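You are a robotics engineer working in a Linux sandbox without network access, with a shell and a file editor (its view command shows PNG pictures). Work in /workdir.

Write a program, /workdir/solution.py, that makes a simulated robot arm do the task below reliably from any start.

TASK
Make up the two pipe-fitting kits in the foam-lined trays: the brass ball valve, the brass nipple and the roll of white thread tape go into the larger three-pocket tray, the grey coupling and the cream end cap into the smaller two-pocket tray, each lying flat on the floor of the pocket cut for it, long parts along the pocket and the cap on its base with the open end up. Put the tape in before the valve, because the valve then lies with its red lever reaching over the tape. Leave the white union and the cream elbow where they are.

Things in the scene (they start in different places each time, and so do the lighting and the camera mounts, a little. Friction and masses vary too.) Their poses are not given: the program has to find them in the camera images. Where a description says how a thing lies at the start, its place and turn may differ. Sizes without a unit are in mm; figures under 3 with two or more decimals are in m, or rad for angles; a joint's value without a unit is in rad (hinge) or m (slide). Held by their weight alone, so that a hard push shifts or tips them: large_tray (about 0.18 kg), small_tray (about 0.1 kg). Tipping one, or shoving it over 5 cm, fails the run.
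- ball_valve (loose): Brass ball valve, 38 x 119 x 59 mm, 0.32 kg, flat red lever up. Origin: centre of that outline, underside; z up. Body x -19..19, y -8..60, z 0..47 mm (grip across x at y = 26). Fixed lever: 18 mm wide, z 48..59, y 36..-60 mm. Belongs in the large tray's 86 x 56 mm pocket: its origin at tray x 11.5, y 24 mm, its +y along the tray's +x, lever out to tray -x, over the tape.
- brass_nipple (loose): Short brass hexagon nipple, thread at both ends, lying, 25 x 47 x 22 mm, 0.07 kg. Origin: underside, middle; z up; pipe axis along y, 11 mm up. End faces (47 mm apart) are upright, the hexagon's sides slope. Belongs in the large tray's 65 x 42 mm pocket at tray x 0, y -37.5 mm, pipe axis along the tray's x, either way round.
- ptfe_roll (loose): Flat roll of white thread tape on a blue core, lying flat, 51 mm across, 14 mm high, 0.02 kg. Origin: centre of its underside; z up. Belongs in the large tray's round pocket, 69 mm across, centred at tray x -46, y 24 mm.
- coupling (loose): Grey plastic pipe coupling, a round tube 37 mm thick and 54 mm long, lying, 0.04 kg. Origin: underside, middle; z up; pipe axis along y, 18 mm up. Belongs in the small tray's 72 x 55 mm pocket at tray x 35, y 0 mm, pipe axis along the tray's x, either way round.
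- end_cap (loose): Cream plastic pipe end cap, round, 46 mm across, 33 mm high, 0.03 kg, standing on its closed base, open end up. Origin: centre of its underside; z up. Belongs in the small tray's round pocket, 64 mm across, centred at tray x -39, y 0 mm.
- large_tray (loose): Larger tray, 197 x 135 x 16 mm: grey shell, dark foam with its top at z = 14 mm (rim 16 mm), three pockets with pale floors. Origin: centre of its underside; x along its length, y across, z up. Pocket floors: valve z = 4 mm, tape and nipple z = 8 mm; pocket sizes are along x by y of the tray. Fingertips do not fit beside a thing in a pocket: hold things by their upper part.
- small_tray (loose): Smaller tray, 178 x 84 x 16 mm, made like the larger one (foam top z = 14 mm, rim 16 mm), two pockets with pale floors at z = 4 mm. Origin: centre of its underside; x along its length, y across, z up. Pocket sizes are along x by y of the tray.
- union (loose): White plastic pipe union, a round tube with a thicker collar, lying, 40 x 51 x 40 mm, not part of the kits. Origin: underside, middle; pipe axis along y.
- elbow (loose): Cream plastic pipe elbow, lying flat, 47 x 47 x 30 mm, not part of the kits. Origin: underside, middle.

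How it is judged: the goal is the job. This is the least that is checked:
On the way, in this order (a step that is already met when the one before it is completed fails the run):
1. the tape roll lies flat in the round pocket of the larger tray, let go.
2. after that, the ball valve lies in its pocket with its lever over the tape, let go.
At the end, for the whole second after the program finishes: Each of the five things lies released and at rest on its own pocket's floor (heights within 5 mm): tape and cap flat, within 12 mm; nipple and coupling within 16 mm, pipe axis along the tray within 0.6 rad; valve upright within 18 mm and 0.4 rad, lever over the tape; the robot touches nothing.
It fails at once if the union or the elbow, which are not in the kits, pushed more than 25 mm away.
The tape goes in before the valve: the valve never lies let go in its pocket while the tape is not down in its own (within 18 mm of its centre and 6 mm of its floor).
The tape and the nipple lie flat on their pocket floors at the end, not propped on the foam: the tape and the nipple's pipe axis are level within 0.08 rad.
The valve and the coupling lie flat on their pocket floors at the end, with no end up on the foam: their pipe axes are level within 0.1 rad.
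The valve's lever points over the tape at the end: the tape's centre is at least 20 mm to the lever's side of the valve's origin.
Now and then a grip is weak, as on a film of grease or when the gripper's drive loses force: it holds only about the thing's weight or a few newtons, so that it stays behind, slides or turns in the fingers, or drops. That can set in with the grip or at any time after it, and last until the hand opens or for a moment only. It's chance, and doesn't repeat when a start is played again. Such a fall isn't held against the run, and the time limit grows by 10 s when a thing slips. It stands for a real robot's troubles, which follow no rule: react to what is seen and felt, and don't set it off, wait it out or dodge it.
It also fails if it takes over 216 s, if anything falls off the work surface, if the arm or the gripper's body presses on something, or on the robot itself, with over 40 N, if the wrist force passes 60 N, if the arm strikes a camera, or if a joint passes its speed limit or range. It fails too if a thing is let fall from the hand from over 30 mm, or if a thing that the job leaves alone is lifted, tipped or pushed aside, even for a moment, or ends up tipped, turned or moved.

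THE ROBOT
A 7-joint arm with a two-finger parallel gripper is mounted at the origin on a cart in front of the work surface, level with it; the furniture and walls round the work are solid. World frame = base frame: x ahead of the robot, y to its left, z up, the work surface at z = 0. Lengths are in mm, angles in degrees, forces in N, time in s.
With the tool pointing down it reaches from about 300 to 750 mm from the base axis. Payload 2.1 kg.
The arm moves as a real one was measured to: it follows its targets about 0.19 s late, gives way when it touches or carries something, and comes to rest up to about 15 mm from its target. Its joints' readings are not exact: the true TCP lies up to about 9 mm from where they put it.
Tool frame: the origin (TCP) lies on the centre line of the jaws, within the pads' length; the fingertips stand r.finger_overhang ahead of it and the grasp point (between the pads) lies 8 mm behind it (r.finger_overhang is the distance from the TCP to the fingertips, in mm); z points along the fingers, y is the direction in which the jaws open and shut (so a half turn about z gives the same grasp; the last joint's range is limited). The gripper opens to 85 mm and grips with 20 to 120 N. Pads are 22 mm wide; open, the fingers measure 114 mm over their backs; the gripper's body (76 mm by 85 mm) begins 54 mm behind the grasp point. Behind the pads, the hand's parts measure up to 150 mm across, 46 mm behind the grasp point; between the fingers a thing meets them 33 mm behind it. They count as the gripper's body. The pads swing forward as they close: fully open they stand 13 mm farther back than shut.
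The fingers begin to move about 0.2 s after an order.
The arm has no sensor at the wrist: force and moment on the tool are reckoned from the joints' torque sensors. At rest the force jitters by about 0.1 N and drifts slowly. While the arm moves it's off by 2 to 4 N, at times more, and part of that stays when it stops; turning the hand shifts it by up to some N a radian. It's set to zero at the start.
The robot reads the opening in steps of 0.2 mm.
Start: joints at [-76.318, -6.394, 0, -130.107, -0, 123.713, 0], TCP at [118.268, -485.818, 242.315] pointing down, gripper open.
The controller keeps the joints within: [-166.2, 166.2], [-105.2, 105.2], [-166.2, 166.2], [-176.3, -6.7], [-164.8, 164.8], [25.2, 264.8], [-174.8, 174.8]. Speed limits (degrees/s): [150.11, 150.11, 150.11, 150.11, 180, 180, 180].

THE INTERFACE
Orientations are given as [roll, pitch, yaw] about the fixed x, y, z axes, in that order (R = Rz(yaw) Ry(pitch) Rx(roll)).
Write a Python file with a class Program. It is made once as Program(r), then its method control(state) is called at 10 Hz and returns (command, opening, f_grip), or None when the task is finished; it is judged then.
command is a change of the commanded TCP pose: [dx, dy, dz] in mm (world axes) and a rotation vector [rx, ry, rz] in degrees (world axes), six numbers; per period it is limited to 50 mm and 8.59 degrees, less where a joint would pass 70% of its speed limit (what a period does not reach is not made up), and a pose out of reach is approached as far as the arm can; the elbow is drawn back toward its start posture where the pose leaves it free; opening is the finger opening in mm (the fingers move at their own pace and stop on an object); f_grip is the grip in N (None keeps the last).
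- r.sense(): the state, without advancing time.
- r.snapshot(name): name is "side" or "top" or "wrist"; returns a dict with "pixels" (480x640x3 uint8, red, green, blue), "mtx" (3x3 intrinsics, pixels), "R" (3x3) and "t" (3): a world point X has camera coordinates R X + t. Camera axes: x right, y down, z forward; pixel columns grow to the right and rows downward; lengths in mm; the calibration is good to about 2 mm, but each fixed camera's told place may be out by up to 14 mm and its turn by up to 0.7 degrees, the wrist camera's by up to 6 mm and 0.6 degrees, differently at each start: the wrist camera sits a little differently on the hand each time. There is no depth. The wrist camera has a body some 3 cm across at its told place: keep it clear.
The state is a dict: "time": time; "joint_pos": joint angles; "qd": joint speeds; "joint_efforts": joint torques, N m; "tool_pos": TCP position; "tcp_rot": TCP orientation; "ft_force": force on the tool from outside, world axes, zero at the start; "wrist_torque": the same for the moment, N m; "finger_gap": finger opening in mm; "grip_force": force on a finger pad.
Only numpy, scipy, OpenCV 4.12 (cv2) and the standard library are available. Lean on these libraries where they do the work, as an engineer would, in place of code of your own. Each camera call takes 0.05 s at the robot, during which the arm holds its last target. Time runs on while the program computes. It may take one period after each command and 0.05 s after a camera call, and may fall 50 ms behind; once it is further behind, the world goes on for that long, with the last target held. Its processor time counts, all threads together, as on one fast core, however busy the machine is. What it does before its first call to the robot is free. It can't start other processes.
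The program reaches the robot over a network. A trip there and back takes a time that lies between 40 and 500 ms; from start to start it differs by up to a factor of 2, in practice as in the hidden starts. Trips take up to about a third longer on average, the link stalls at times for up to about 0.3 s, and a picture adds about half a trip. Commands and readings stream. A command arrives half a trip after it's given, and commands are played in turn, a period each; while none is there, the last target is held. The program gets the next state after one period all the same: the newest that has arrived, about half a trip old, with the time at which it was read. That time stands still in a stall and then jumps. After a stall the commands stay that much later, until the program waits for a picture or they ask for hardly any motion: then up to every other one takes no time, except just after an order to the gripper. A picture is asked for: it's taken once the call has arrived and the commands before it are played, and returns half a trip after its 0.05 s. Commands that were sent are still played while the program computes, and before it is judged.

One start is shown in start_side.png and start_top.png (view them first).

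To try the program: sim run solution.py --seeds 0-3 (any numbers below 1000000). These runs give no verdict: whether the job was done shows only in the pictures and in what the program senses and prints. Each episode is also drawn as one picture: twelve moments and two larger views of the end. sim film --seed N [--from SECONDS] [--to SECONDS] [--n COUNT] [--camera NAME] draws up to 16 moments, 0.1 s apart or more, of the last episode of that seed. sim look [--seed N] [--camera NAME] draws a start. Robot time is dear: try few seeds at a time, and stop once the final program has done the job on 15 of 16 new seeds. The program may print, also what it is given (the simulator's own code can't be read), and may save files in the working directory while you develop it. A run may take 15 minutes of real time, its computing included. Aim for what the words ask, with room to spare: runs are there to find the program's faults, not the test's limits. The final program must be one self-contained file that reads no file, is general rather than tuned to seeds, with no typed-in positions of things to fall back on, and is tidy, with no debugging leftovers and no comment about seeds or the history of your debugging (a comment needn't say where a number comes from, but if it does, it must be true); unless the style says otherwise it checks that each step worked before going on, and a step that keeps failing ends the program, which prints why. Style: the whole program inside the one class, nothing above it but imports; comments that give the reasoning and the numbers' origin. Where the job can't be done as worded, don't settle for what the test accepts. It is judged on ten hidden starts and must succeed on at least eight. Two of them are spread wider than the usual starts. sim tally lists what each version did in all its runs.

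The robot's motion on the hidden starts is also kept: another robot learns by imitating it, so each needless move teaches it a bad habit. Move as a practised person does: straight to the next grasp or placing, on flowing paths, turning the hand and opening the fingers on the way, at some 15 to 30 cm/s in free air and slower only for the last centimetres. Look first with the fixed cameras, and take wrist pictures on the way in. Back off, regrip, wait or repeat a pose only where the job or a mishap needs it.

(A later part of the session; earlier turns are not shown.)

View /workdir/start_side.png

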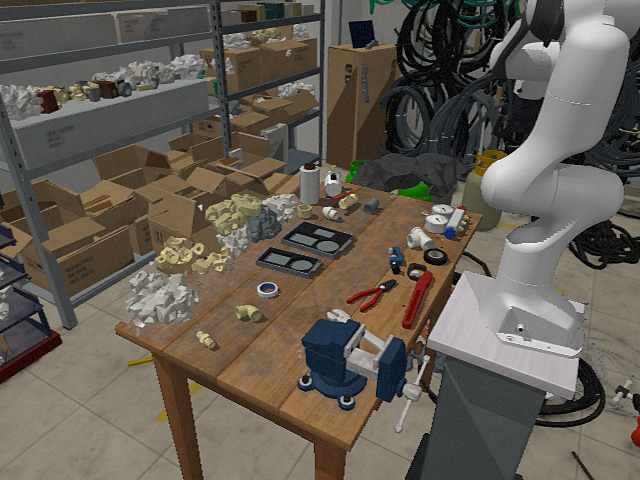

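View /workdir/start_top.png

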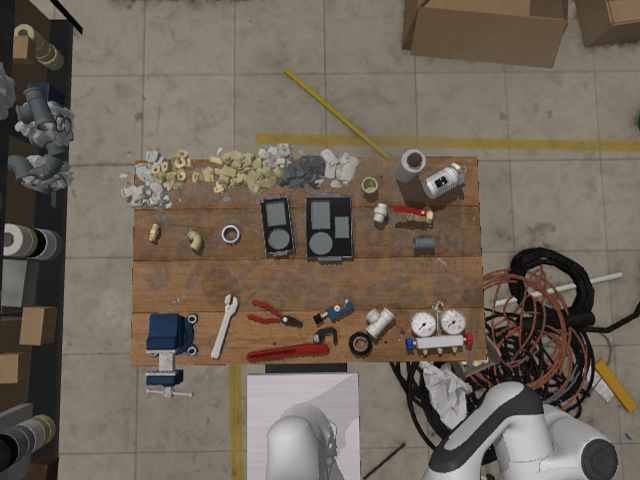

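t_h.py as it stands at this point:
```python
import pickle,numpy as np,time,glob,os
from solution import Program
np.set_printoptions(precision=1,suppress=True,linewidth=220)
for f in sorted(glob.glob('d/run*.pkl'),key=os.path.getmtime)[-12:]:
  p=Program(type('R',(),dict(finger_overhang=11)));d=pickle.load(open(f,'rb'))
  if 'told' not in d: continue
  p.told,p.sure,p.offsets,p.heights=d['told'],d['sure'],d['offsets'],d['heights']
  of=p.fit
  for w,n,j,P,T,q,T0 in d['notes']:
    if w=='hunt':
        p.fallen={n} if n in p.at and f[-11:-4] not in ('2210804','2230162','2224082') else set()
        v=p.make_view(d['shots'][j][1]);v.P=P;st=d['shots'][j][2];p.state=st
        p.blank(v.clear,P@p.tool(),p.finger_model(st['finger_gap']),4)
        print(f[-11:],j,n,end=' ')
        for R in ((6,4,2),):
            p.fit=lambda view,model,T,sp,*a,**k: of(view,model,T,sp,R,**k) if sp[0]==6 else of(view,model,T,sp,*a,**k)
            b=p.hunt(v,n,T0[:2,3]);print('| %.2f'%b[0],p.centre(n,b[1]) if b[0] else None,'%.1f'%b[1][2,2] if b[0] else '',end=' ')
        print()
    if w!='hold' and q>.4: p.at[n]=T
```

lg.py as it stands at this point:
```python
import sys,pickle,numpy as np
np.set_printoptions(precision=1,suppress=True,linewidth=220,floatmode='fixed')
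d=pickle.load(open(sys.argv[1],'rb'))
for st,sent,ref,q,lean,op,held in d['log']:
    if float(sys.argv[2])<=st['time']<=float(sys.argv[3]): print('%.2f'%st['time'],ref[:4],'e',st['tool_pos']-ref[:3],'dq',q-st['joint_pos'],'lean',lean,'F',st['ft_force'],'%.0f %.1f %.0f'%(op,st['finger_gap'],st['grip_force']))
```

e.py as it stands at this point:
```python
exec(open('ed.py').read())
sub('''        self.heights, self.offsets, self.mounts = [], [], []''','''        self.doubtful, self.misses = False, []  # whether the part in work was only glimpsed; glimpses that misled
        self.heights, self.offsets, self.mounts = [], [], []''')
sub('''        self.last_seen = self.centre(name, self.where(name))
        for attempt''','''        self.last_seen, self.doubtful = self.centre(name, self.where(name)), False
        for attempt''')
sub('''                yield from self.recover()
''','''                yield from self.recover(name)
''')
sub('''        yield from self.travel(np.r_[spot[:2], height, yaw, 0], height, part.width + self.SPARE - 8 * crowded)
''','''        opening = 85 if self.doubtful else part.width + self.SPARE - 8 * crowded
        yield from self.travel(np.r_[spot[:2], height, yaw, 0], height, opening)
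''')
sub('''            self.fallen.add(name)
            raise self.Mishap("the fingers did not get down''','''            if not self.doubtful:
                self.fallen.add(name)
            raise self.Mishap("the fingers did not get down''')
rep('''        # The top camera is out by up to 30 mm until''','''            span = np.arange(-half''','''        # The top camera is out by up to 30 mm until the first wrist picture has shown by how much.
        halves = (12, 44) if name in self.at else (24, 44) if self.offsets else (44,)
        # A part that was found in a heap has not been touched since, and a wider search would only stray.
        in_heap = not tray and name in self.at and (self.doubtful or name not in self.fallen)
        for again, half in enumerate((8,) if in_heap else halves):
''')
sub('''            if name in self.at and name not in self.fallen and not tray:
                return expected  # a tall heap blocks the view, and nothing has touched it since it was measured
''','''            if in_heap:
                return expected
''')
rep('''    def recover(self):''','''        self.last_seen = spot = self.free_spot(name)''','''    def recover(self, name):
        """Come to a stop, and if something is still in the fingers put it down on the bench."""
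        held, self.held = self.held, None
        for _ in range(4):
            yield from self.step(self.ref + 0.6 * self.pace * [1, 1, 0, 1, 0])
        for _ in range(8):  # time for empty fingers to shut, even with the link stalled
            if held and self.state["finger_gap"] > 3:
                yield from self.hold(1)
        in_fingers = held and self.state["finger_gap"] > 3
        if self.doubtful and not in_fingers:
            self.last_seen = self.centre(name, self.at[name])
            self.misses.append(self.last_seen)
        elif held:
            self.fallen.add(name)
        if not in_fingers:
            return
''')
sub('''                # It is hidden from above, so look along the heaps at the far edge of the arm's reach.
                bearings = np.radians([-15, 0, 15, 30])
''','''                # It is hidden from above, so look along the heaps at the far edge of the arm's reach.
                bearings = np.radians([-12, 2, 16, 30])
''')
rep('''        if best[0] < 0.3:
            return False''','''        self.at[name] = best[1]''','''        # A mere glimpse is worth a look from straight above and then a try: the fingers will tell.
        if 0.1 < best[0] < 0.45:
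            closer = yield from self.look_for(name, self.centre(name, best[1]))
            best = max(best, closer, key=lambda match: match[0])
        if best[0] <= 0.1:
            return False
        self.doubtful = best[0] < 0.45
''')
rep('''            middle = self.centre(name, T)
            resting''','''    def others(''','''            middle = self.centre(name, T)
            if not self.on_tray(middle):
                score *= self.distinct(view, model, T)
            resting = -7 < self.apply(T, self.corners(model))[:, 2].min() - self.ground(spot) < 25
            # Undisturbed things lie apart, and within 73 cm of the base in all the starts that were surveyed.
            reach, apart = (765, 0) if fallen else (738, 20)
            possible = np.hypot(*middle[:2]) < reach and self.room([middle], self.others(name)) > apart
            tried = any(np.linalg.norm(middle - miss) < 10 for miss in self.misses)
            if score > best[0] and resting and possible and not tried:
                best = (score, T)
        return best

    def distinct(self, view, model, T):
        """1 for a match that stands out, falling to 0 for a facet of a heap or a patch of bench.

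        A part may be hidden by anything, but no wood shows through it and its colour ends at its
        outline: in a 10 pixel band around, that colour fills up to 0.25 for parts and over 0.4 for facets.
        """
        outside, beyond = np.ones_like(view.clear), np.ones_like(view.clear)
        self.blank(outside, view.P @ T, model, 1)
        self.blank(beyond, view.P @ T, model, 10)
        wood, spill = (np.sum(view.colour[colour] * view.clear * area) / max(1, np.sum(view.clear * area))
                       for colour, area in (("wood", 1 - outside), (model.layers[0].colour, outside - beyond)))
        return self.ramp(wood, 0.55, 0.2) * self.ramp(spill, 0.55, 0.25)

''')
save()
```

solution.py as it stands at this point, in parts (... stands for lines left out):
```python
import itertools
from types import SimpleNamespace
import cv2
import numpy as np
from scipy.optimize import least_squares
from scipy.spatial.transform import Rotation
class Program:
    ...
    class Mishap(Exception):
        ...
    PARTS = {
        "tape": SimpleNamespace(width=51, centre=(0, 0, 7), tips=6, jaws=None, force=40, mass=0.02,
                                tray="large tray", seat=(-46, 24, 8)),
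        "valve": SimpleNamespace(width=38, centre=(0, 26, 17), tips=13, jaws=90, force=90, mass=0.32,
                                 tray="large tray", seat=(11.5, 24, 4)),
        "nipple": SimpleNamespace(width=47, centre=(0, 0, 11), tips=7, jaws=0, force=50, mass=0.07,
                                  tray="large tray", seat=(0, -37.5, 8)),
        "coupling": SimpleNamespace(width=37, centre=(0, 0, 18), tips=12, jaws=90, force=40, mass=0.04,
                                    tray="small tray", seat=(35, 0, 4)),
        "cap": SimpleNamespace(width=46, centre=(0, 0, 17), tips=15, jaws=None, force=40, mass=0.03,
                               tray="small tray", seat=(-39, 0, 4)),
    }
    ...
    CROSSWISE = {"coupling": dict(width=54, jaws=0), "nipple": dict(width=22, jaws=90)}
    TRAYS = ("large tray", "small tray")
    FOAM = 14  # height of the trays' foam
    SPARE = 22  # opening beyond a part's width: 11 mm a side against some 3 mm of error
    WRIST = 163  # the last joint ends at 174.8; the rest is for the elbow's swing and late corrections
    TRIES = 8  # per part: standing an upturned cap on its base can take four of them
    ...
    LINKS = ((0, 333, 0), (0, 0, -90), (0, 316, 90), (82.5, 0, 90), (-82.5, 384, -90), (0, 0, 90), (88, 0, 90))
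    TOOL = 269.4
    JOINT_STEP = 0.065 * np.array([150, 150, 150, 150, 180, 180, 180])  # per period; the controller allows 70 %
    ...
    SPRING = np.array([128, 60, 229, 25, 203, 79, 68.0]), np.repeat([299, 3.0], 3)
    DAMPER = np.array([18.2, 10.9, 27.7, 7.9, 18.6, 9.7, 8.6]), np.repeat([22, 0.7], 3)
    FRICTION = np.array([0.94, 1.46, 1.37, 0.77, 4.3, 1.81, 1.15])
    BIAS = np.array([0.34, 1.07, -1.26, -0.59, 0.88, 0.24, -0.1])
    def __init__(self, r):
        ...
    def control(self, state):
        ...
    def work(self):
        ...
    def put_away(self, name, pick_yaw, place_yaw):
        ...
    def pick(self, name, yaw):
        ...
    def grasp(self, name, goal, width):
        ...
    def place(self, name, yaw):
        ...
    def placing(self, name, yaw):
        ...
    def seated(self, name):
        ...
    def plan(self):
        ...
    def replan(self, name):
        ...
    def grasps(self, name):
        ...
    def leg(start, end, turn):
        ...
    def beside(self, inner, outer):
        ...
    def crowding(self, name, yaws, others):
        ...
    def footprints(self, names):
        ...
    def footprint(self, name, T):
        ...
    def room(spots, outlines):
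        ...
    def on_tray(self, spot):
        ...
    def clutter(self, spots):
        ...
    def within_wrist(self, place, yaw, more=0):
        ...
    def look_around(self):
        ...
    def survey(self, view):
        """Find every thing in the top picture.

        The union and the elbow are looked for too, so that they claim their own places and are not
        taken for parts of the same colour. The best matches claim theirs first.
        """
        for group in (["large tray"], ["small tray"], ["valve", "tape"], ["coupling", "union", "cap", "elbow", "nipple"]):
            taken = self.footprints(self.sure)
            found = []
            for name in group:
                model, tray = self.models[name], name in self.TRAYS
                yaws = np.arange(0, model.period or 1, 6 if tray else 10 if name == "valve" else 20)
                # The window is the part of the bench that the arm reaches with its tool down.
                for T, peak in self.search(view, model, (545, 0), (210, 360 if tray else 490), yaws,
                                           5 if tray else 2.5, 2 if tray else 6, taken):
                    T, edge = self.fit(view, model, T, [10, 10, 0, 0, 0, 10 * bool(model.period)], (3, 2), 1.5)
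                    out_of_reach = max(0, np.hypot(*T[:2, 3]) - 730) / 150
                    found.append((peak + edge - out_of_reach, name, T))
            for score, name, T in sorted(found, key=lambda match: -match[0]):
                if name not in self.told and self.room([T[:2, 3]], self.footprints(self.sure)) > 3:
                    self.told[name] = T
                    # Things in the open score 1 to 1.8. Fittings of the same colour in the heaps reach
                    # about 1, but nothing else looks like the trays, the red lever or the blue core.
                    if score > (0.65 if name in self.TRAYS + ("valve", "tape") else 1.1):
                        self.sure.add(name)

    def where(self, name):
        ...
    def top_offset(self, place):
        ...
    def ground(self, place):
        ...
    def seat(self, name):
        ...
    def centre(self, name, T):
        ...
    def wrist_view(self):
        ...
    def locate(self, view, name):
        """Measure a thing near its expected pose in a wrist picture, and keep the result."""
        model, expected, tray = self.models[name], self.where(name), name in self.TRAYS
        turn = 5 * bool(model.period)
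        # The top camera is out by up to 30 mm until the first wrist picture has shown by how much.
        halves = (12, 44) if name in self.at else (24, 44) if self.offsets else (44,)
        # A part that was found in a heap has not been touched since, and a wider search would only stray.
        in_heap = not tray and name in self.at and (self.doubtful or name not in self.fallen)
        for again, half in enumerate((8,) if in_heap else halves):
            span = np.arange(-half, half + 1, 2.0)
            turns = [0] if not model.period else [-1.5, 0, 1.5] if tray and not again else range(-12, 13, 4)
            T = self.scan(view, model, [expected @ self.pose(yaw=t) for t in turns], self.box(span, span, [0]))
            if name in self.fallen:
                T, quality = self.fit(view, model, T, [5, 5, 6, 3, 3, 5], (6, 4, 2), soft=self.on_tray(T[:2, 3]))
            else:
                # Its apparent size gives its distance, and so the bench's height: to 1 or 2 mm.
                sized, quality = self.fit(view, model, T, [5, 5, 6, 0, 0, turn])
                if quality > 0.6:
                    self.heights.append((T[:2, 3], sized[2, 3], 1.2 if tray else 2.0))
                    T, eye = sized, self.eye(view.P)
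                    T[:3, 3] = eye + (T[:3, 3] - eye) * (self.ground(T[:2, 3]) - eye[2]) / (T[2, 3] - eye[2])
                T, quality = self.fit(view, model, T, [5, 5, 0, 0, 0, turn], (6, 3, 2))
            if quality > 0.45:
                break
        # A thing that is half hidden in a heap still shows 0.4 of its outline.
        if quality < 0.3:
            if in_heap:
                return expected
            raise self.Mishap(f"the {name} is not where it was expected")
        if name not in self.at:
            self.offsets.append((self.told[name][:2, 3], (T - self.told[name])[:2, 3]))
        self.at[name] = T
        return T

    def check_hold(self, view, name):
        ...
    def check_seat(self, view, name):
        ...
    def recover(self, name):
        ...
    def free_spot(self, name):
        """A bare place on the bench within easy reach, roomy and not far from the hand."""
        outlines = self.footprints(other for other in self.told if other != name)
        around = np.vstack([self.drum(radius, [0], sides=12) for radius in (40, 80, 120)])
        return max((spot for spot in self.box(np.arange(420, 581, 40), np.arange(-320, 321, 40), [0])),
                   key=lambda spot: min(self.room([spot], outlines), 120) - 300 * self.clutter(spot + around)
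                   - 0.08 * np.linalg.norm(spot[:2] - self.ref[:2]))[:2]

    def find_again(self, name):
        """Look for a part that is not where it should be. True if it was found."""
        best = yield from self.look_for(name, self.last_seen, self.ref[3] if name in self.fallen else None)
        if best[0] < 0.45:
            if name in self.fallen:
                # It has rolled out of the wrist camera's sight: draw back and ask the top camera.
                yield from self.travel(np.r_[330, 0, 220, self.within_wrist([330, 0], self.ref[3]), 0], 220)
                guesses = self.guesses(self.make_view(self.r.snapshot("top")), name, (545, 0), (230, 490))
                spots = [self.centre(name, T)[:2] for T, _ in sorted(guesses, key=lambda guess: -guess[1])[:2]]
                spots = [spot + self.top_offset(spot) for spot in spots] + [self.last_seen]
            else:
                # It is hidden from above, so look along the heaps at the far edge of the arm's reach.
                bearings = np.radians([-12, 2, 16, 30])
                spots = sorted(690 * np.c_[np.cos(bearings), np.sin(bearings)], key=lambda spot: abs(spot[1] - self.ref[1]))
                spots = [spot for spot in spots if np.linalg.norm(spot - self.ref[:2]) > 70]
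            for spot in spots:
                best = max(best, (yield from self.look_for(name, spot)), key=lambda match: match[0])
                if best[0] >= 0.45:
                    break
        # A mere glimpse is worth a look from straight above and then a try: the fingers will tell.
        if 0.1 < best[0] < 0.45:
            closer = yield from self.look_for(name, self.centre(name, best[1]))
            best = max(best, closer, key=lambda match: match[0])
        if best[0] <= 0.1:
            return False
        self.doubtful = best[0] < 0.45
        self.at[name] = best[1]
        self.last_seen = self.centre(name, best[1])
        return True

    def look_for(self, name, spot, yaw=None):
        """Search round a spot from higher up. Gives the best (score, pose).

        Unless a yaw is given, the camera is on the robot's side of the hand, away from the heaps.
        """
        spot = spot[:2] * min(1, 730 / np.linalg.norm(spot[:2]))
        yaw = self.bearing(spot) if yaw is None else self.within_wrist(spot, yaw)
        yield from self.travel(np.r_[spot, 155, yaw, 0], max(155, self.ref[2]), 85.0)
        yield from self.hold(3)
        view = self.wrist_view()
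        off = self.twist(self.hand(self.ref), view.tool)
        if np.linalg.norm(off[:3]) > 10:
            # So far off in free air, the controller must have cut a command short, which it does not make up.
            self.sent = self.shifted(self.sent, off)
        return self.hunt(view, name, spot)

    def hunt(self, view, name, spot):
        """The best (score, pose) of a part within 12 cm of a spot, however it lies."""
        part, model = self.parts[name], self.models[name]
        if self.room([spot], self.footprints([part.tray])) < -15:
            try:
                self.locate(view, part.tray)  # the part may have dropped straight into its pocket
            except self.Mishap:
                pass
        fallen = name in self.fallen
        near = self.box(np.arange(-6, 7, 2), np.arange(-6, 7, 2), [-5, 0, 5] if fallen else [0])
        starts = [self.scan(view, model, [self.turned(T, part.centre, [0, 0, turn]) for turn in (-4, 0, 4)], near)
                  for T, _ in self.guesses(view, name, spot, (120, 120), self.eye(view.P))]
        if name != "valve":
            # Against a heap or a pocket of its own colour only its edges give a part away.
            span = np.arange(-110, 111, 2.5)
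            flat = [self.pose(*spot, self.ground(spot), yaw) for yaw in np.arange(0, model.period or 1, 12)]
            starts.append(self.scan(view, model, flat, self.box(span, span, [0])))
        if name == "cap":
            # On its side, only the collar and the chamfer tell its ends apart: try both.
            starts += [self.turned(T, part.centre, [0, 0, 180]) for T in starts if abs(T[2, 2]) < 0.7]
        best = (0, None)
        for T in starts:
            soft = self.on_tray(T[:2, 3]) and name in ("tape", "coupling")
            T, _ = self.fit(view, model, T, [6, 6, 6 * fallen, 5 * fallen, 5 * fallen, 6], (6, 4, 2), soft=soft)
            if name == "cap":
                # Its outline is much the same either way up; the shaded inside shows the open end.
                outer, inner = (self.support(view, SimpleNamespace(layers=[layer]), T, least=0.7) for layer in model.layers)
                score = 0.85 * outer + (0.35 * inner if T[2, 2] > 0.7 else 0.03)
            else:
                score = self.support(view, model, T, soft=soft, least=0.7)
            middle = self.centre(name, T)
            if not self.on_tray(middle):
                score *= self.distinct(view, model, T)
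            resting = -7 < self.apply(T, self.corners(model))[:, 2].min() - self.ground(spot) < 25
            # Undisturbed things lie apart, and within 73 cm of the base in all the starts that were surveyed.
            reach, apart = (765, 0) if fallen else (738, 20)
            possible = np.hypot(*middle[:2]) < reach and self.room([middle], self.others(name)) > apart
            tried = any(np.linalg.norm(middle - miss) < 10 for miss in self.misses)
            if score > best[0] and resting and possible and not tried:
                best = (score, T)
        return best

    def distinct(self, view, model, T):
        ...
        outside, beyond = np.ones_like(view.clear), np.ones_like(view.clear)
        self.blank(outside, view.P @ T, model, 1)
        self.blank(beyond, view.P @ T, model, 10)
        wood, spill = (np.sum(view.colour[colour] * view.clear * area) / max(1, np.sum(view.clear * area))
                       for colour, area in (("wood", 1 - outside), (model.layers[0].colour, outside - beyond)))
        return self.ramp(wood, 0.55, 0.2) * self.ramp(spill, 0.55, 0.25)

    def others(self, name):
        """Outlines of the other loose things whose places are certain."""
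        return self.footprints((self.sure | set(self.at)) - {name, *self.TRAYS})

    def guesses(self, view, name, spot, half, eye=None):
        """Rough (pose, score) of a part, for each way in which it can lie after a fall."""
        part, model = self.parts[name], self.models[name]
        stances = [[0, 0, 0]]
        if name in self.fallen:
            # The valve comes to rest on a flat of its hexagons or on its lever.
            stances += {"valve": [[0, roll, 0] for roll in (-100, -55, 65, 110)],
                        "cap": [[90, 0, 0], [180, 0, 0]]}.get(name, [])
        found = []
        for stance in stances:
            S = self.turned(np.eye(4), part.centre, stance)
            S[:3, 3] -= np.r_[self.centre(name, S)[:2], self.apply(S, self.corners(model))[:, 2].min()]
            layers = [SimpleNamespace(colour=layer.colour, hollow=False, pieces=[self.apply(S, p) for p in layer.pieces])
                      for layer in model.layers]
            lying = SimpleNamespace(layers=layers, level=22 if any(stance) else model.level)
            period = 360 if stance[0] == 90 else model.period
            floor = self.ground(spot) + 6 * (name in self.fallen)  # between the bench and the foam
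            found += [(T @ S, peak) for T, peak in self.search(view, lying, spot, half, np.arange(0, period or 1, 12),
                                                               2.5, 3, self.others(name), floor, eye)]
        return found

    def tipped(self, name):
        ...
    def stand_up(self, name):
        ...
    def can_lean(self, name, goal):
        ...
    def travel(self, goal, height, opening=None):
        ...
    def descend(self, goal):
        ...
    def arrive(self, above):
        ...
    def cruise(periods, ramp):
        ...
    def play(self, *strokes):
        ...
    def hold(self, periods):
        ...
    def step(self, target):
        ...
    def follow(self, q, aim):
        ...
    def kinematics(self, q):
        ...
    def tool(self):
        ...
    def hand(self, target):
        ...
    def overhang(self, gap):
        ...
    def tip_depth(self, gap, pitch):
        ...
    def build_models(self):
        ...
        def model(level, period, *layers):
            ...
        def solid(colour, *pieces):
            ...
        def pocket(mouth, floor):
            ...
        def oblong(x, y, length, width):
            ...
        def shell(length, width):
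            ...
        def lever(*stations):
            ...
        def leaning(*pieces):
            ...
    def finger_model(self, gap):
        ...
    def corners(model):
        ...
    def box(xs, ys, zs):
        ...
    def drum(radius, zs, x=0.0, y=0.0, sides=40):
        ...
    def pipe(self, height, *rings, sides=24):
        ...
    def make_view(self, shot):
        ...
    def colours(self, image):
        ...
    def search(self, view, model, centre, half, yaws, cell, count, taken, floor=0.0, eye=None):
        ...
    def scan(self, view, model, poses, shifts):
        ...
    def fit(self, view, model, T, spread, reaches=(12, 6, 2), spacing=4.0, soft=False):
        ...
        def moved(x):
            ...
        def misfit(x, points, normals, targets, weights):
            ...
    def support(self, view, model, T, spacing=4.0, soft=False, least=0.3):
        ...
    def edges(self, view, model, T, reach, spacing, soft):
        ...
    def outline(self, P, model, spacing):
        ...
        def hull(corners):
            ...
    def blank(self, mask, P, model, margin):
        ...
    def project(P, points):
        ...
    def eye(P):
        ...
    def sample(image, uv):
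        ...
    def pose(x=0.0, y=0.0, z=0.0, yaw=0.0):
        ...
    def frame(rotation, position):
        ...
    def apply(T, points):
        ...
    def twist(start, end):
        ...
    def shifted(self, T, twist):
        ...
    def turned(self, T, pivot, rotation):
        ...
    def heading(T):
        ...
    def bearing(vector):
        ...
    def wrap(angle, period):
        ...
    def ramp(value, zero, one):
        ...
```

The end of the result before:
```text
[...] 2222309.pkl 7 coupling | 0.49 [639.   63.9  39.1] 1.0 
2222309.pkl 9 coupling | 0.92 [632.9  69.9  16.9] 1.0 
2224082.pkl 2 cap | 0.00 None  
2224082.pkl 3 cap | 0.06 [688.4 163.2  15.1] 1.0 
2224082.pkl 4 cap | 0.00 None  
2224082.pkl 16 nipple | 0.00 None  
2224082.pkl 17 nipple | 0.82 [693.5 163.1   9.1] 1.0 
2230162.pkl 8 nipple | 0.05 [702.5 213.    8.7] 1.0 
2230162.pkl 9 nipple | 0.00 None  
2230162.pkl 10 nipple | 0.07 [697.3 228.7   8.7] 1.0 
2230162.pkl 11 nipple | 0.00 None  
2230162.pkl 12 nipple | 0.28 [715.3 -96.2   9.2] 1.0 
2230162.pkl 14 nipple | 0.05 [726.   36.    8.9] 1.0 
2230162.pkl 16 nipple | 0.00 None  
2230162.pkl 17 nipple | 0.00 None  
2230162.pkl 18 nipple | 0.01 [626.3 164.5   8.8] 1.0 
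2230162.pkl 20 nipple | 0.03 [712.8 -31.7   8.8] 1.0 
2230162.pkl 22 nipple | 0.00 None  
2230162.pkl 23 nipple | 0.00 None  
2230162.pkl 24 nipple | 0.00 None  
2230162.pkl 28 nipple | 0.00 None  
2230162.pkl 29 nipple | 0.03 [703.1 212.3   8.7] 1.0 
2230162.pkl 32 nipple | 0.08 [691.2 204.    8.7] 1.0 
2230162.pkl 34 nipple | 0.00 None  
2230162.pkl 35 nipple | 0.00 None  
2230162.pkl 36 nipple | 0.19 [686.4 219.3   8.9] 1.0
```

```bash
cd /workdir && cat > e.py <<'E'
exec(open('ed.py').read())
sub('''            if not self.on_tray(middle):
                score *=''','''            if not self.on_tray(middle) and name != "tape":  # wood does show through the tape's core
                score *=''')
rep('''            # Undisturbed things lie apart''','''            tried = any''','''            # A poor match right beside another thing is a piece of that thing.
            apart = self.room([middle], self.others(name)) > (20 if score < self.CLEAR else 0)
''')
sub('''if score > best[0] and resting and possible and not tried:''','''if score > best[0] and resting and apart and not tried and np.hypot(*middle[:2]) < self.reach(name):''')
sub('''            starts.append(self.scan(view, model, flat, self.box(span, span, [0])))
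''','''            shifts = self.box(span, span, [0])
            starts.append(self.scan(view, model, flat, shifts[np.hypot(*(shifts[:, :2] + spot).T) < self.reach(name)]))
''')
sub('''    def others(self, name):''','''    def reach(self, name):
        """How far from the base a part is sought: the arm reaches 750, and less will do unless it has rolled."""
        return 765 if name in self.fallen else 738

    def others(self, name):''')
sub('''        found = []
        for stance in stances:
''','''        too_far = self.box([self.reach(name), 1200], [-600, 600], [0])[[0, 1, 3, 2]]
        taken = self.others(name) + [self.apply(self.pose(yaw=self.bearing(spot)), too_far)[:, :2]]
        found = []
        for stance in stances:
''')
sub('''            found += [(T @ S, peak) for T, peak in self.search(view, lying, spot, half, np.arange(0, period or 1, 12),
                                                               2.5, 3, self.others(name), floor, eye)]
''','''            yaws, count = np.arange(0, period or 1, 12), 3 if name in self.fallen else 6
            found += [(T @ S, peak) for T, peak in self.search(view, lying, spot, half, yaws, 2.5, count, taken, floor, eye)]
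''')
i=s.index('    def find_again');j=s.index('    def look_for')
s=s[:i]+s[i:j].replace('0.45','self.CLEAR')+s[j:]
sub('''            if quality > 0.45:
''','''            if quality > self.CLEAR:
''')
sub('''    TRIES = 8''','''    CLEAR = 0.45  # share of its outline from which a match is beyond doubt; facets in the heaps reach 0.35
    TRIES = 8''')
save()
E
python3 e.py; python3 t_h.py | grep -v None
```

```text
2210106.pkl 10 cap | 0.03 [ 712.7 -156.9   15.5] 1.0 
2210106.pkl 11 cap | 0.09 [720.2 127.5  15.3] 1.0 
2210106.pkl 12 cap | 0.50 [684.  216.6  15.1] 1.0 
2210285.pkl 6 tape | 0.98 [428.6 336.7   4.8] 1.0 
2210804.pkl 3 cap | 0.09 [685.3  22.1  15.5] 1.0 
2210804.pkl 17 nipple | 0.04 [589.7  93.1   9.5] 1.0 
2210804.pkl 19 nipple | 0.25 [626.5  -9.    9.4] 1.0 
2210804.pkl 21 nipple | 0.75 [694.1 162.6   9.5] 1.0 
2210804.pkl 23 nipple | 0.14 [587.9 103.9   9.4] 1.0 
2210804.pkl 25 nipple | 0.75 [694.3 162.    9.4] 1.0 
2210804.pkl 27 nipple | 0.19 [585.5 101.1   9.4] 1.0 
2210804.pkl 29 nipple | 0.75 [694.2 161.9   9.5] 1.0 
2210804.pkl 31 nipple | 0.20 [585.3 101.5   9.4] 1.0 
2210804.pkl 33 nipple | 0.73 [694.2 162.1   9.5] 1.0 
2210804.pkl 35 nipple | 0.19 [584.9 101.4   9.4] 1.0 
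2210804.pkl 37 nipple | 0.83 [693.8 162.7   9.5] 1.0 
2213084.pkl 3 cap | 0.71 [ 509.1 -229.3   26.6] -1.0 
2213084.pkl 5 cap | 0.85 [422.4 358.7  14.3] -1.0 
2213084.pkl 7 cap | 0.80 [417.3 352.5  20.1] 0.1 
2213084.pkl 9 cap | 0.85 [422.1 364.6  15.1] -1.0 
2213084.pkl 11 cap | 0.48 [405.2 326.3  16. ] 1.0 
2213084.pkl 13 cap | 1.02 [404.2 328.6  14.8] 1.0 
2213084.pkl 15 cap | 0.79 [404.5 326.3  21. ] 0.1 
2213245.pkl 4 cap | 1.00 [ 424.8 -112.1   16. ] 1.0 
2213245.pkl 10 tape | 0.80 [496.  121.3  10.9] 1.0 
2213245.pkl 15 coupling | 0.88 [461.2 205.   18.5] 1.0 
2213245.pkl 21 nipple | 0.86 [533.1  66.7  17.5] 1.0 
2213245.pkl 23 valve | 0.83 [ 583.5 -144.4   15.7] 1.0 
2218400.pkl 3 cap | 0.73 [ 504.7 -229.    27.4] -1.0 
2218400.pkl 5 cap | 0.82 [543.1 151.7  18.4] 0.1 
2218400.pkl 7 cap | 1.07 [541.7 155.   15.6] 1.0 
2218400.pkl 13 coupling | 0.71 [644.1  63.3  18.2] 1.0 
2218400.pkl 15 coupling | 0.87 [644.3  63.1  17. ] 1.0 
2218400.pkl 20 tape | 0.96 [534.  162.9   4.1] 1.0 
2218400.pkl 25 nipple | 0.88 [437.1 -38.6   4.7] 1.0 
2218400.pkl 31 valve | 0.60 [ 569.8 -212.2   28.8] -0.2 
2218400.pkl 33 valve | 0.65 [500.7 239.7  17.2] -0.2 
2218400.pkl 35 valve | 0.87 [500.7 242.7  15.2] 1.0 
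2222309.pkl 7 coupling | 0.49 [639.   63.9  39.1] 1.0 
2222309.pkl 9 coupling | 0.92 [632.9  69.9  16.9] 1.0 
2224082.pkl 3 cap | 0.06 [688.4 163.2  15.1] 1.0 
2224082.pkl 16 nipple | 0.02 [658.8  13.5   9.1] 1.0 
2224082.pkl 17 nipple | 0.82 [693.5 163.1   9.1] 1.0 
2230162.pkl 8 nipple | 0.08 [694.  225.4   8.7] 1.0 
2230162.pkl 10 nipple | 0.07 [697.3 228.7   8.7] 1.0 
2230162.pkl 11 nipple | 0.21 [720.2 -95.3   9. ] 1.0 
2230162.pkl 12 nipple | 0.28 [715.3 -96.2   9.2] 1.0 
2230162.pkl 14 nipple | 0.05 [726.   36.    8.9] 1.0 
2230162.pkl 17 nipple | 0.14 [696.7 211.5   8.7] 1.0 
2230162.pkl 18 nipple | 0.01 [630.2 141.7   8.8] 1.0 
2230162.pkl 20 nipple | 0.20 [621.6  33.7   8.8] 1.0 
2230162.pkl 23 nipple | 0.13 [696.8 211.3   8.7] 1.0 
2230162.pkl 24 nipple | 0.11 [704.8 -82.    8.8] 1.0 
2230162.pkl 29 nipple | 0.03 [703.  212.4   8.9] 1.0 
2230162.pkl 32 nipple | 0.11 [692.  202.8   8.9] 1.0 
2230162.pkl 35 nipple | 0.09 [700.9 218.3   8.7] 1.0 
2230162.pkl 36 nipple | 0.19 [686.4 219.3   8.9] 1.0
```

```bash
cd /workdir && cat > e.py <<'E'
exec(open('ed.py').read())
rep('''            if not self.on_tray(middle) and name != "tape":''','''            resting =''','''            if self.on_tray(middle):
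                score *= fallen
            elif name != "tape":  # wood does show through the tape's core
                score *= self.distinct(view, model, T)
''')
rep('''            # A poor match right beside''','''            tried = any''','''            # A poor match beside another thing is a piece of it. A clear one only has to spare the union and the elbow.
            apart = (self.room([middle], self.others(name)) > 20 if score < self.CLEAR else
                     self.room([middle], self.footprints(self.sure & {"union", "elbow"})) > 0)
''')
save()
E
python3 e.py; python3 t_h.py | grep -v None | grep -E "2224082|2230162|2210804"; sim run dev.py --seeds 103,54 2>&1 | grep -v "hold\|tray"
```

```text
2210804.pkl 3 cap | 0.00 [730.9  68.6  15.5] 1.0 
2210804.pkl 4 cap | 0.64 [ 679.1 -127.7   15.5] 1.0 
2210804.pkl 21 nipple | 0.75 [694.1 162.6   9.5] 1.0 
2210804.pkl 23 nipple | 0.09 [571.7 120.6   9.4] 1.0 
2210804.pkl 25 nipple | 0.75 [694.3 162.    9.4] 1.0 
2210804.pkl 27 nipple | 0.05 [659.7 218.6   9.4] 1.0 
2210804.pkl 29 nipple | 0.75 [694.2 161.9   9.5] 1.0 
2210804.pkl 31 nipple | 0.05 [572.5 121.6   9.4] 1.0 
2210804.pkl 33 nipple | 0.73 [694.2 162.1   9.5] 1.0 
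2210804.pkl 35 nipple | 0.04 [660.4 220.4   9.4] 1.0 
2210804.pkl 37 nipple | 0.83 [693.8 162.7   9.5] 1.0 
2224082.pkl 3 cap | 0.06 [688.4 163.2  15.1] 1.0 
2224082.pkl 4 cap | 0.68 [ 679.1 -127.    15.2] 1.0 
2224082.pkl 17 nipple | 0.82 [693.5 163.1   9.1] 1.0 
2230162.pkl 8 nipple | 0.08 [694.  225.4   8.7] 1.0 
2230162.pkl 10 nipple | 0.07 [697.3 228.7   8.7] 1.0 
2230162.pkl 11 nipple | 0.21 [720.2 -95.3   9. ] 1.0 
2230162.pkl 12 nipple | 0.28 [715.3 -96.2   9.2] 1.0 
2230162.pkl 14 nipple | 0.05 [726.   36.    8.9] 1.0 
2230162.pkl 17 nipple | 0.14 [696.7 211.5   8.7] 1.0 
2230162.pkl 18 nipple | 0.01 [630.2 141.7   8.8] 1.0 
2230162.pkl 20 nipple | 0.05 [730.8 -15.6   8.8] 1.0 
2230162.pkl 23 nipple | 0.13 [696.8 211.3   8.7] 1.0 
2230162.pkl 24 nipple | 0.11 [704.8 -82.    8.8] 1.0 
2230162.pkl 29 nipple | 0.03 [703.  212.4   8.9] 1.0 
2230162.pkl 32 nipple | 0.11 [692.  202.8   8.9] 1.0 
2230162.pkl 35 nipple | 0.09 [700.9 218.3   8.7] 1.0 
2230162.pkl 36 nipple | 0.19 [686.4 219.3   8.9] 1.0 
seed 103: ran (83.15 s, 3.08 s of it while the program computed)
  peaks (forces smoothed over 0.04 s; joint_speed as a share of its limit): {'wrist_N': 14.48, 'joint_speed': 0.52}
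  printed:
    [('cap', -30, -30), ('coupling', -54, 5), ('nipple', -14, -79), ('tape', -90, -90), ('valve', -99, 11)] unsure {'nipple'}
    5.2 #2 find cap [ 623.6 -178.    -1.3] d [ -0.3 -32.9  -1.3   0.    0.    0. ] q 0.90
    13.0 #4 seat cap [471.5 155.5   3.1] d [ 0.4 -0.9  0.8 -0.8 -0.1 85.6] q 0.82
    15.7 #5 find coupling [473.  398.5  -1.8] d [ 5.2  1.8 -0.2  0.   0.  -0. ] q 0.91
    23.2 #7 seat coupling [545.6 162.8   2.3] d [  -0.3    1.8    0.5    0.5    2.1 -179.6] q 0.57
    25.9 #8 hunt nipple [694.8 228.6  -2.3] d [ 15.9 -39.6  -2.3   0.    0.  152. ] q 0.07
    hunt nothing
    30.4 #10 hunt nipple [691.6 226.8  -2.3] d [ 28.3  36.6  -2.3   0.    0.  169.3] q 0.12
    32.8 #11 hunt nipple [721.  -95.5  -2.2] d [  31.4 -119.6   -2.2    0.     0.    20.9] q 0.17
    35.2 #12 hunt nipple [709.9 -66.3  -2. ] d [34.9 77.2 -2.   0.   0.   2.5] q 0.20
    37.2 #13 hunt nipple [708.2 -67.5  -2.1] d [-1.6 -1.2 -2.1  0.   0.  21.2] q 0.10
    38.8 #14 find nipple [706.7 -64.   -2. ] d [-3.1  2.3  0.   0.   0.  19. ] q 0.17
    50.7 #15 hunt nipple [ 420.9 -201.8   -2.8] d [ 0.9 -1.8 -2.8 -2.4 -0.  84.9] q 0.89
    53.4 #16 find nipple [ 418.4 -201.5   -1.6] d [-2.6  0.3  1.2 -0.1  5.6 -1.6] q 0.85
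    60.3 #18 seat nipple [562.4 -52.4   7.3] d [  -1.5    0.7    1.3   -4.4   -0.3 -179.9] q 0.76
    62.9 #19 find tape [ 530.1 -304.5   -1.7] d [-4.5 -3.8  0.1  0.   0.   0. ] q 0.96
    70.2 #21 seat tape [507.4  -0.6   6.3] d [-0.6 -0.5  0.3 -0.5 -0.  78.7] q 0.78
    72.9 #22 find valve [520.  299.8  -2.1] d [ 0.4 -1.  -0.   0.   0.   0.5] q 0.82
    80.6 #24 seat valve [566.5  11.1   1.3] d [-0.2  1.4 -1.1 -0.2 -1.6 -0. ] q 0.77
    Both kits are made up.
    d/run2236458.pkl
seed 54: ran (71.76 s, 2.3 s of it while the program computed)
  peaks (forces smoothed over 0.04 s; joint_speed as a share of its limit): {'wrist_N': 12.12, 'joint_speed': 0.44}
  printed:
    [('nipple', -97, -87), ('coupling', -82, -10), ('tape', 15, 15), ('cap', 15, 15), ('valve', 64, 3)] unsure {'valve'}
    4.9 #2 find nipple [ 575.8 -413.7   -1.2] d [-17.9   3.5  -1.2   0.    0.   -4.5] q 0.85
    12.0 #4 seat nipple [ 518.7 -247.3    6.5] d [   0.3    0.5    0.1    0.2    0.5 -179.9] q 0.80
    14.3 #5 find coupling [ 402.  -364.6   -1.6] d [-0.1  1.6 -0.1  0.   0.   0.5] q 0.88
    22.1 #7 seat coupling [593.3  -7.5   2.6] d [  0.2   0.9   0.7   0.8   1.8 179.9] q 0.60
    24.8 #8 find tape [478.9 254.8  -2. ] d [ 6.9 -0.2 -0.1  0.   0.   0. ] q 0.97
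    32.7 #10 seat tape [ 472.1 -188.7    6.6] d [ 0.8  0.7  0.  -0.7  0.8 87.7] q 0.79
    35.1 #11 find cap [ 478.5 -349.1   -1.3] d [-0.4 -1.   0.1  0.   0.   0. ] q 0.81
    42.7 #13 seat cap [521.    5.2   2.9] d [  0.5  -0.5   0.9  -0.5   0.9 101.4] q 0.83
    hunt nothing
    48.4 #15 hunt valve [685.4 231.2  -0.8] d [  22.2   41.    -0.8   -0.    -0.  -148. ] q 0.02
    50.8 #16 hunt valve [710.5  28.6  -0.8] d [ 21.    4.6  -0.8   0.    0.  -55.4] q 0.03
    hunt nothing
    57.5 #18 hunt valve [ 703.  -118.3   -0.5] d [  28.    25.2   -0.5   -0.    -0.  -159.7] q 0.31
    59.4 #19 hunt valve [ 703.3 -118.6   -0.5] d [  -8.7   24.1   -0.5   -0.    -0.  -160.1] q 0.25
    61.7 #20 find valve [ 705.1 -122.4   -0.5] d [ 2.1 -4.1  0.   0.   0.  -0.4] q 0.12
    69.2 #22 seat valve [ 529.7 -185.7    0.1] d [ 1.2  2.2 -2.5 -1.  -1.4  0. ] q 0.72
    Both kits are made up.
    d/run2236430.pkl
seed 54 drawn, picture: /workdir/pics/film_27_54.png
seed 103 drawn, picture: /workdir/pics/film_27_103.png
2 run
```

View /workdir/pics/film_27_103.png

View /workdir/pics/film_27_54.png

```bash
cd /workdir && python3 lg.py d/run2236458.pkl 39.5 50 | awk 'NR%3==0' | cut -c1-62,150-260
```

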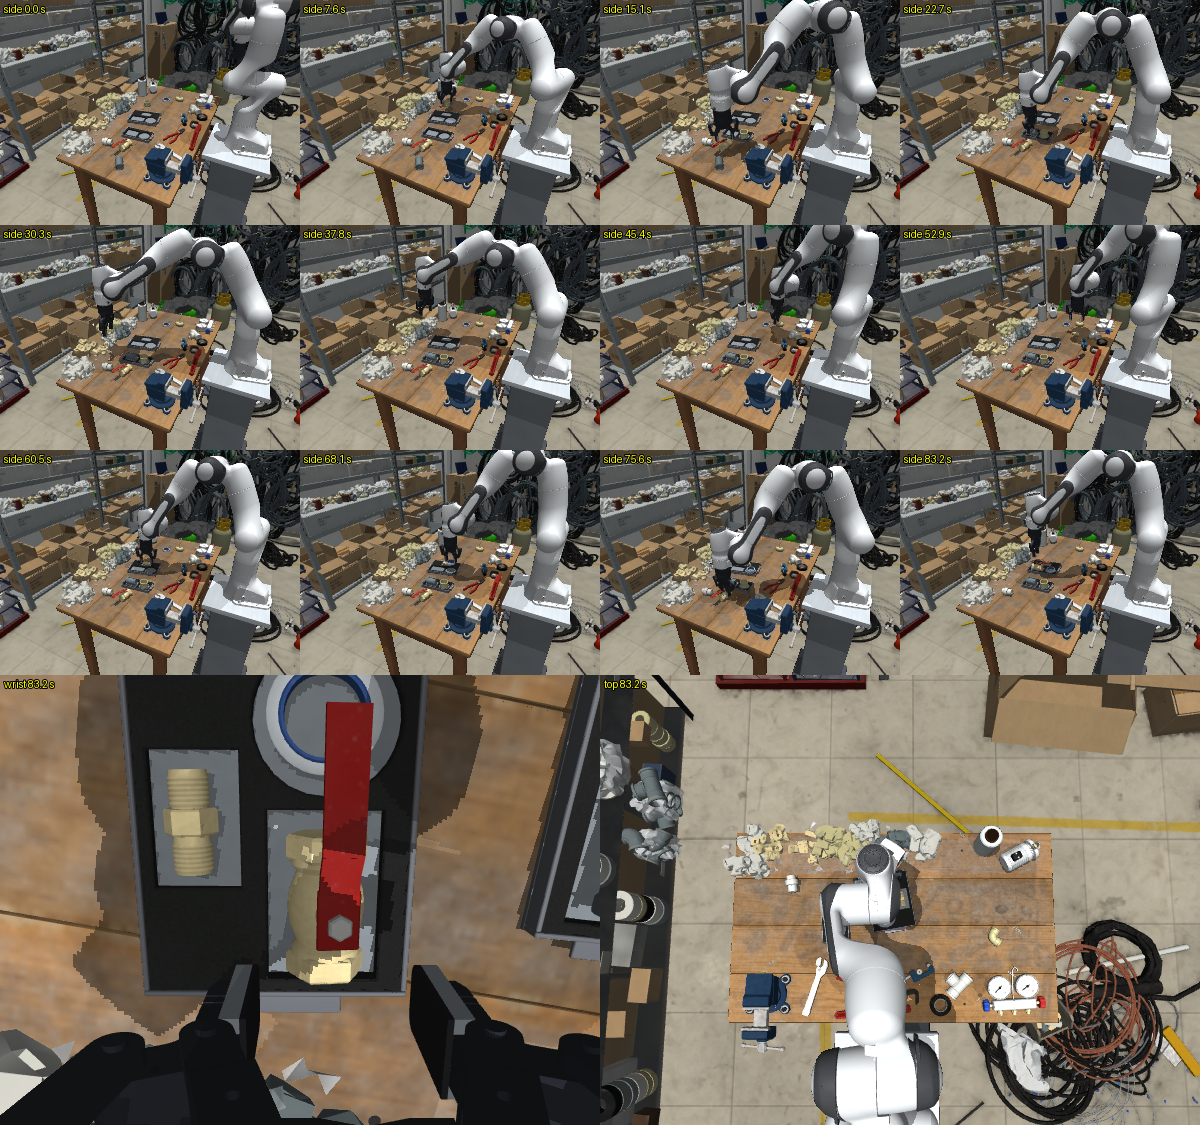

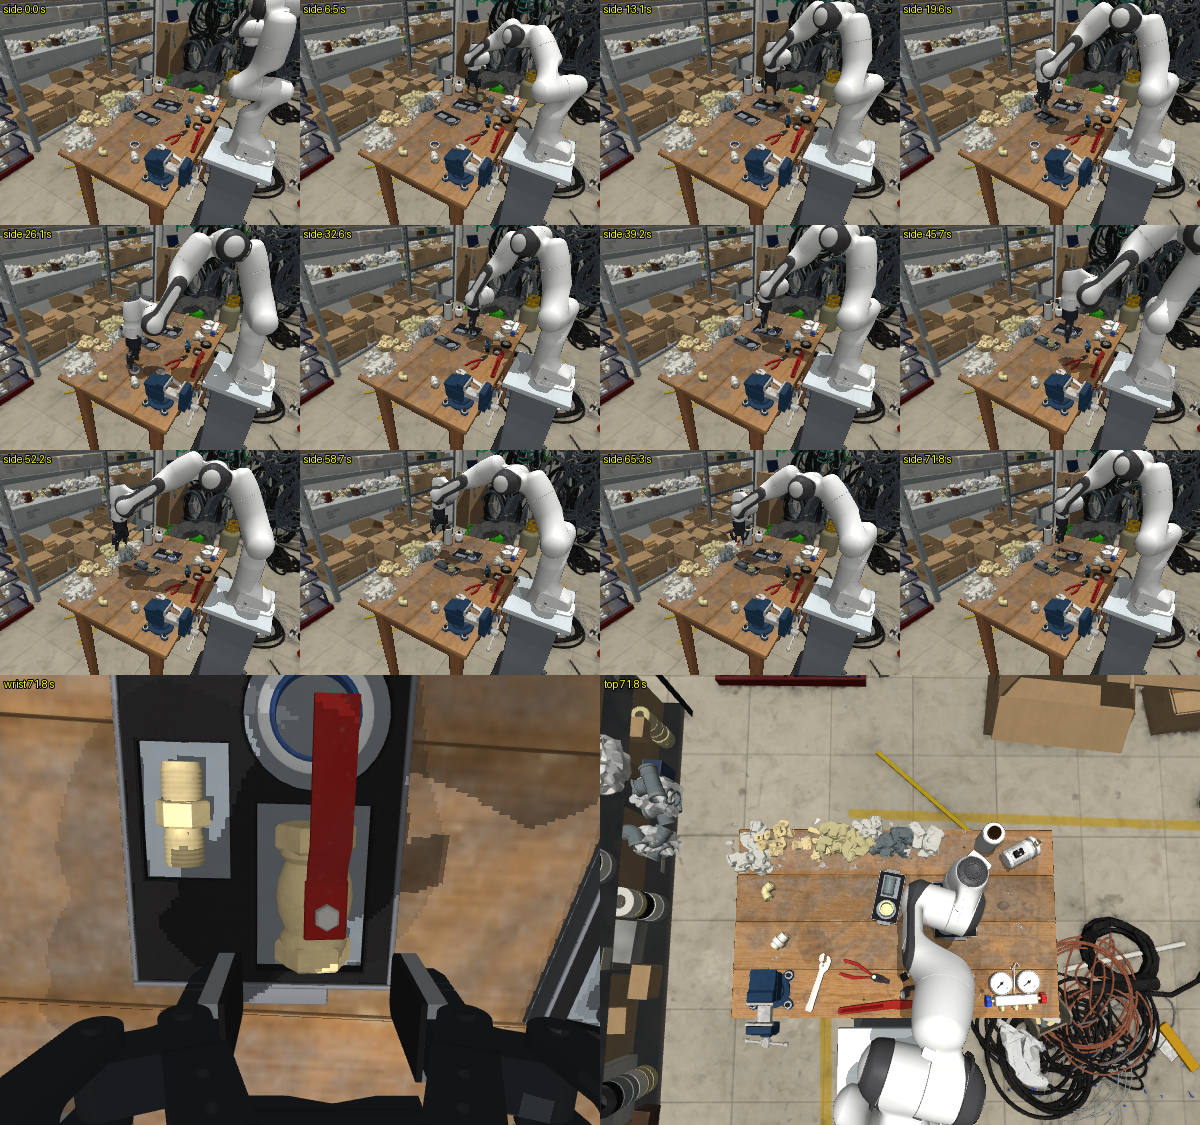

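```text
39.75 [709.9 -66.3  14.0   2.5] e [-0.0 -0.2 73.3] dq [-1.0  74] 85 85.1 0
40.04 [709.9 -66.3  13.4   2.5] e [ 0.3 -0.5 37.6] dq [-1.0  35] 85 85.1 0
40.35 [709.9 -66.3  13.4   2.5] e [-0.5 -0.6  6.6] dq [-1.1  08] 0 85.1 0
40.64 [709.9 -66.3  13.4   2.5] e [ 0.2 -1.1  2.4] dq [-1.0  04] 0 85.1 0
40.93 [709.9 -66.3  26.5   2.5] e [  0.2  -1.2 -10.8] dq [-1.0 0.4] 0 85.1 1
41.25 [706.0 -65.9  71.2   0.3] e [  4.2  -2.0 -56.5] dq [-0.7-0.4] 0 51.1 0
41.54 [693.5 -64.6  73.6  -6.8] e [ 17.3  -3.2 -58.6] dq [ 0.3-2.9] 0 21.7 49
41.82 [691.3 -64.4  73.6  -8.1] e [ 20.3  -3.3 -29.9] dq [ 0.3-0.8] 0 21.7 49
42.14 [691.3 -64.4  73.6  -8.1] e [ 8.3 -1.1 -0.4] dq [ 0.2 -15] 0 21.7 49
42.43 [691.3 -64.4  73.6  -8.1] e [ 2.1  0.0 -1.0] dq [ 0.0 -04] 0 21.7 49
42.75 [684.1 -68.0  84.7  -8.1] e [  8.4   3.7 -13.4] dq [-0.4-1.2] 0 21.7 49
43.05 [631.5 -94.3 123.0  -8.1] e [ 61.0  29.9 -51.5] dq [ -2.5  1.4 -1.3] 0 21.7 49
43.34 [ 555.6 -132.2  125.0   -8.1] e [135.9  67.9 -52.5] dq [[ 0.4  2.0 -1.6] 0 21.7 49
43.64 [ 479.8 -170.1  125.0   -8.1] e [183.5  94.1 -23.7] dq [[ 1.0  3.3 -1.4] 0 21.7 49
43.77 [ 427.2 -196.4  125.0   -8.1] e [209.7 105.0  -6.8] dq [[ 0.5  2.1 -0.5] 0 21.7 49
44.23 [ 420.0 -200.0  123.3   -8.1] e [104.4  48.5   5.5] dq [[-1.4  1.0 -1.9] 0 21.7 49
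44.54 [ 420.0 -200.0   98.4   -8.1] e [45.6 23.5 29.9] dq [-4. -1.4] 0 21.7 49
44.85 [ 420.0 -200.0   73.6   -8.1] e [ 6.2  2.9 53.1] dq [-2. -1.4] 0 21.7 49
45.15 [ 420.0 -200.0   68.0   -8.1] e [-0.1  1.7 50.7] dq [-2. -0.4] 0 21.7 49
45.45 [ 420.0 -200.0   62.0   -8.1] e [-0.6  0.1 28.5] dq [-2. -0.8] 0 21.7 49
45.73 [ 420.0 -200.0   56.0   -8.1] e [-1.1  0.3 15.0] dq [-2. -1.1] 0 21.7 49
46.04 [ 420.0 -200.0   50.0   -8.1] e [-0.7  0.3 15.2] dq [-2. -0.1] 0 21.7 49
46.34 [ 420.0 -200.0   44.0   -8.1] e [-0.7  0.1 15.7] dq [-1. -0.8] 0 21.7 49
46.62 [ 420.0 -200.0   38.0   -8.1] e [-0.7  0.2 16.0] dq [-1. -1.0] 0 21.7 49
46.95 [ 420.0 -200.0   32.0   -8.1] e [-0.6  0.1 15.6] dq [-1. -1.2] 0 21.7 49
47.24 [ 420.0 -200.0   26.0   -8.1] e [-0.5  0.1 15.9] dq [-1. -0.8] 0 21.7 49
47.55 [ 420.0 -200.0   20.0   -8.1] e [-0.4  0.1 15.8] dq [-1. -1.4] 0 21.7 49
47.84 [ 420.0 -200.0   14.0   -8.1] e [-0.3  0.3 16.0] dq [-1..2] 0 21.7 49
48.15 [ 420.0 -200.0   12.0   -8.1] e [-0.1  0.7 11.9] dq [-1. -0.4] 61 21.7 49
48.45 [ 420.0 -200.0   12.0   -8.1] e [0.1 1.0 5.9] dq [-1.6  .1] 61 21.7 49
48.74 [ 420.0 -200.0   39.9   -8.1] e [  1.0   0.8 -26.0] dq [1.2 -0.8] 61 21.7 49
49.05 [ 420.0 -200.0  105.6   -8.1] e [  0.7   0.9 -93.0] dq [[-2.0  1.2 -0.1] 85 58.6 0
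49.34 [ 420.0 -200.0  153.1   -8.1] e [   1.2    0.6 -139.8] d F [-2.2  1.8 -0.8] 85 61.1 0
49.65 [ 420.0 -200.0  155.0   -8.1] e [  3.8   0.1 -99.4] dq [[-1.3  1.6 -2.2] 85 61.1 0
```

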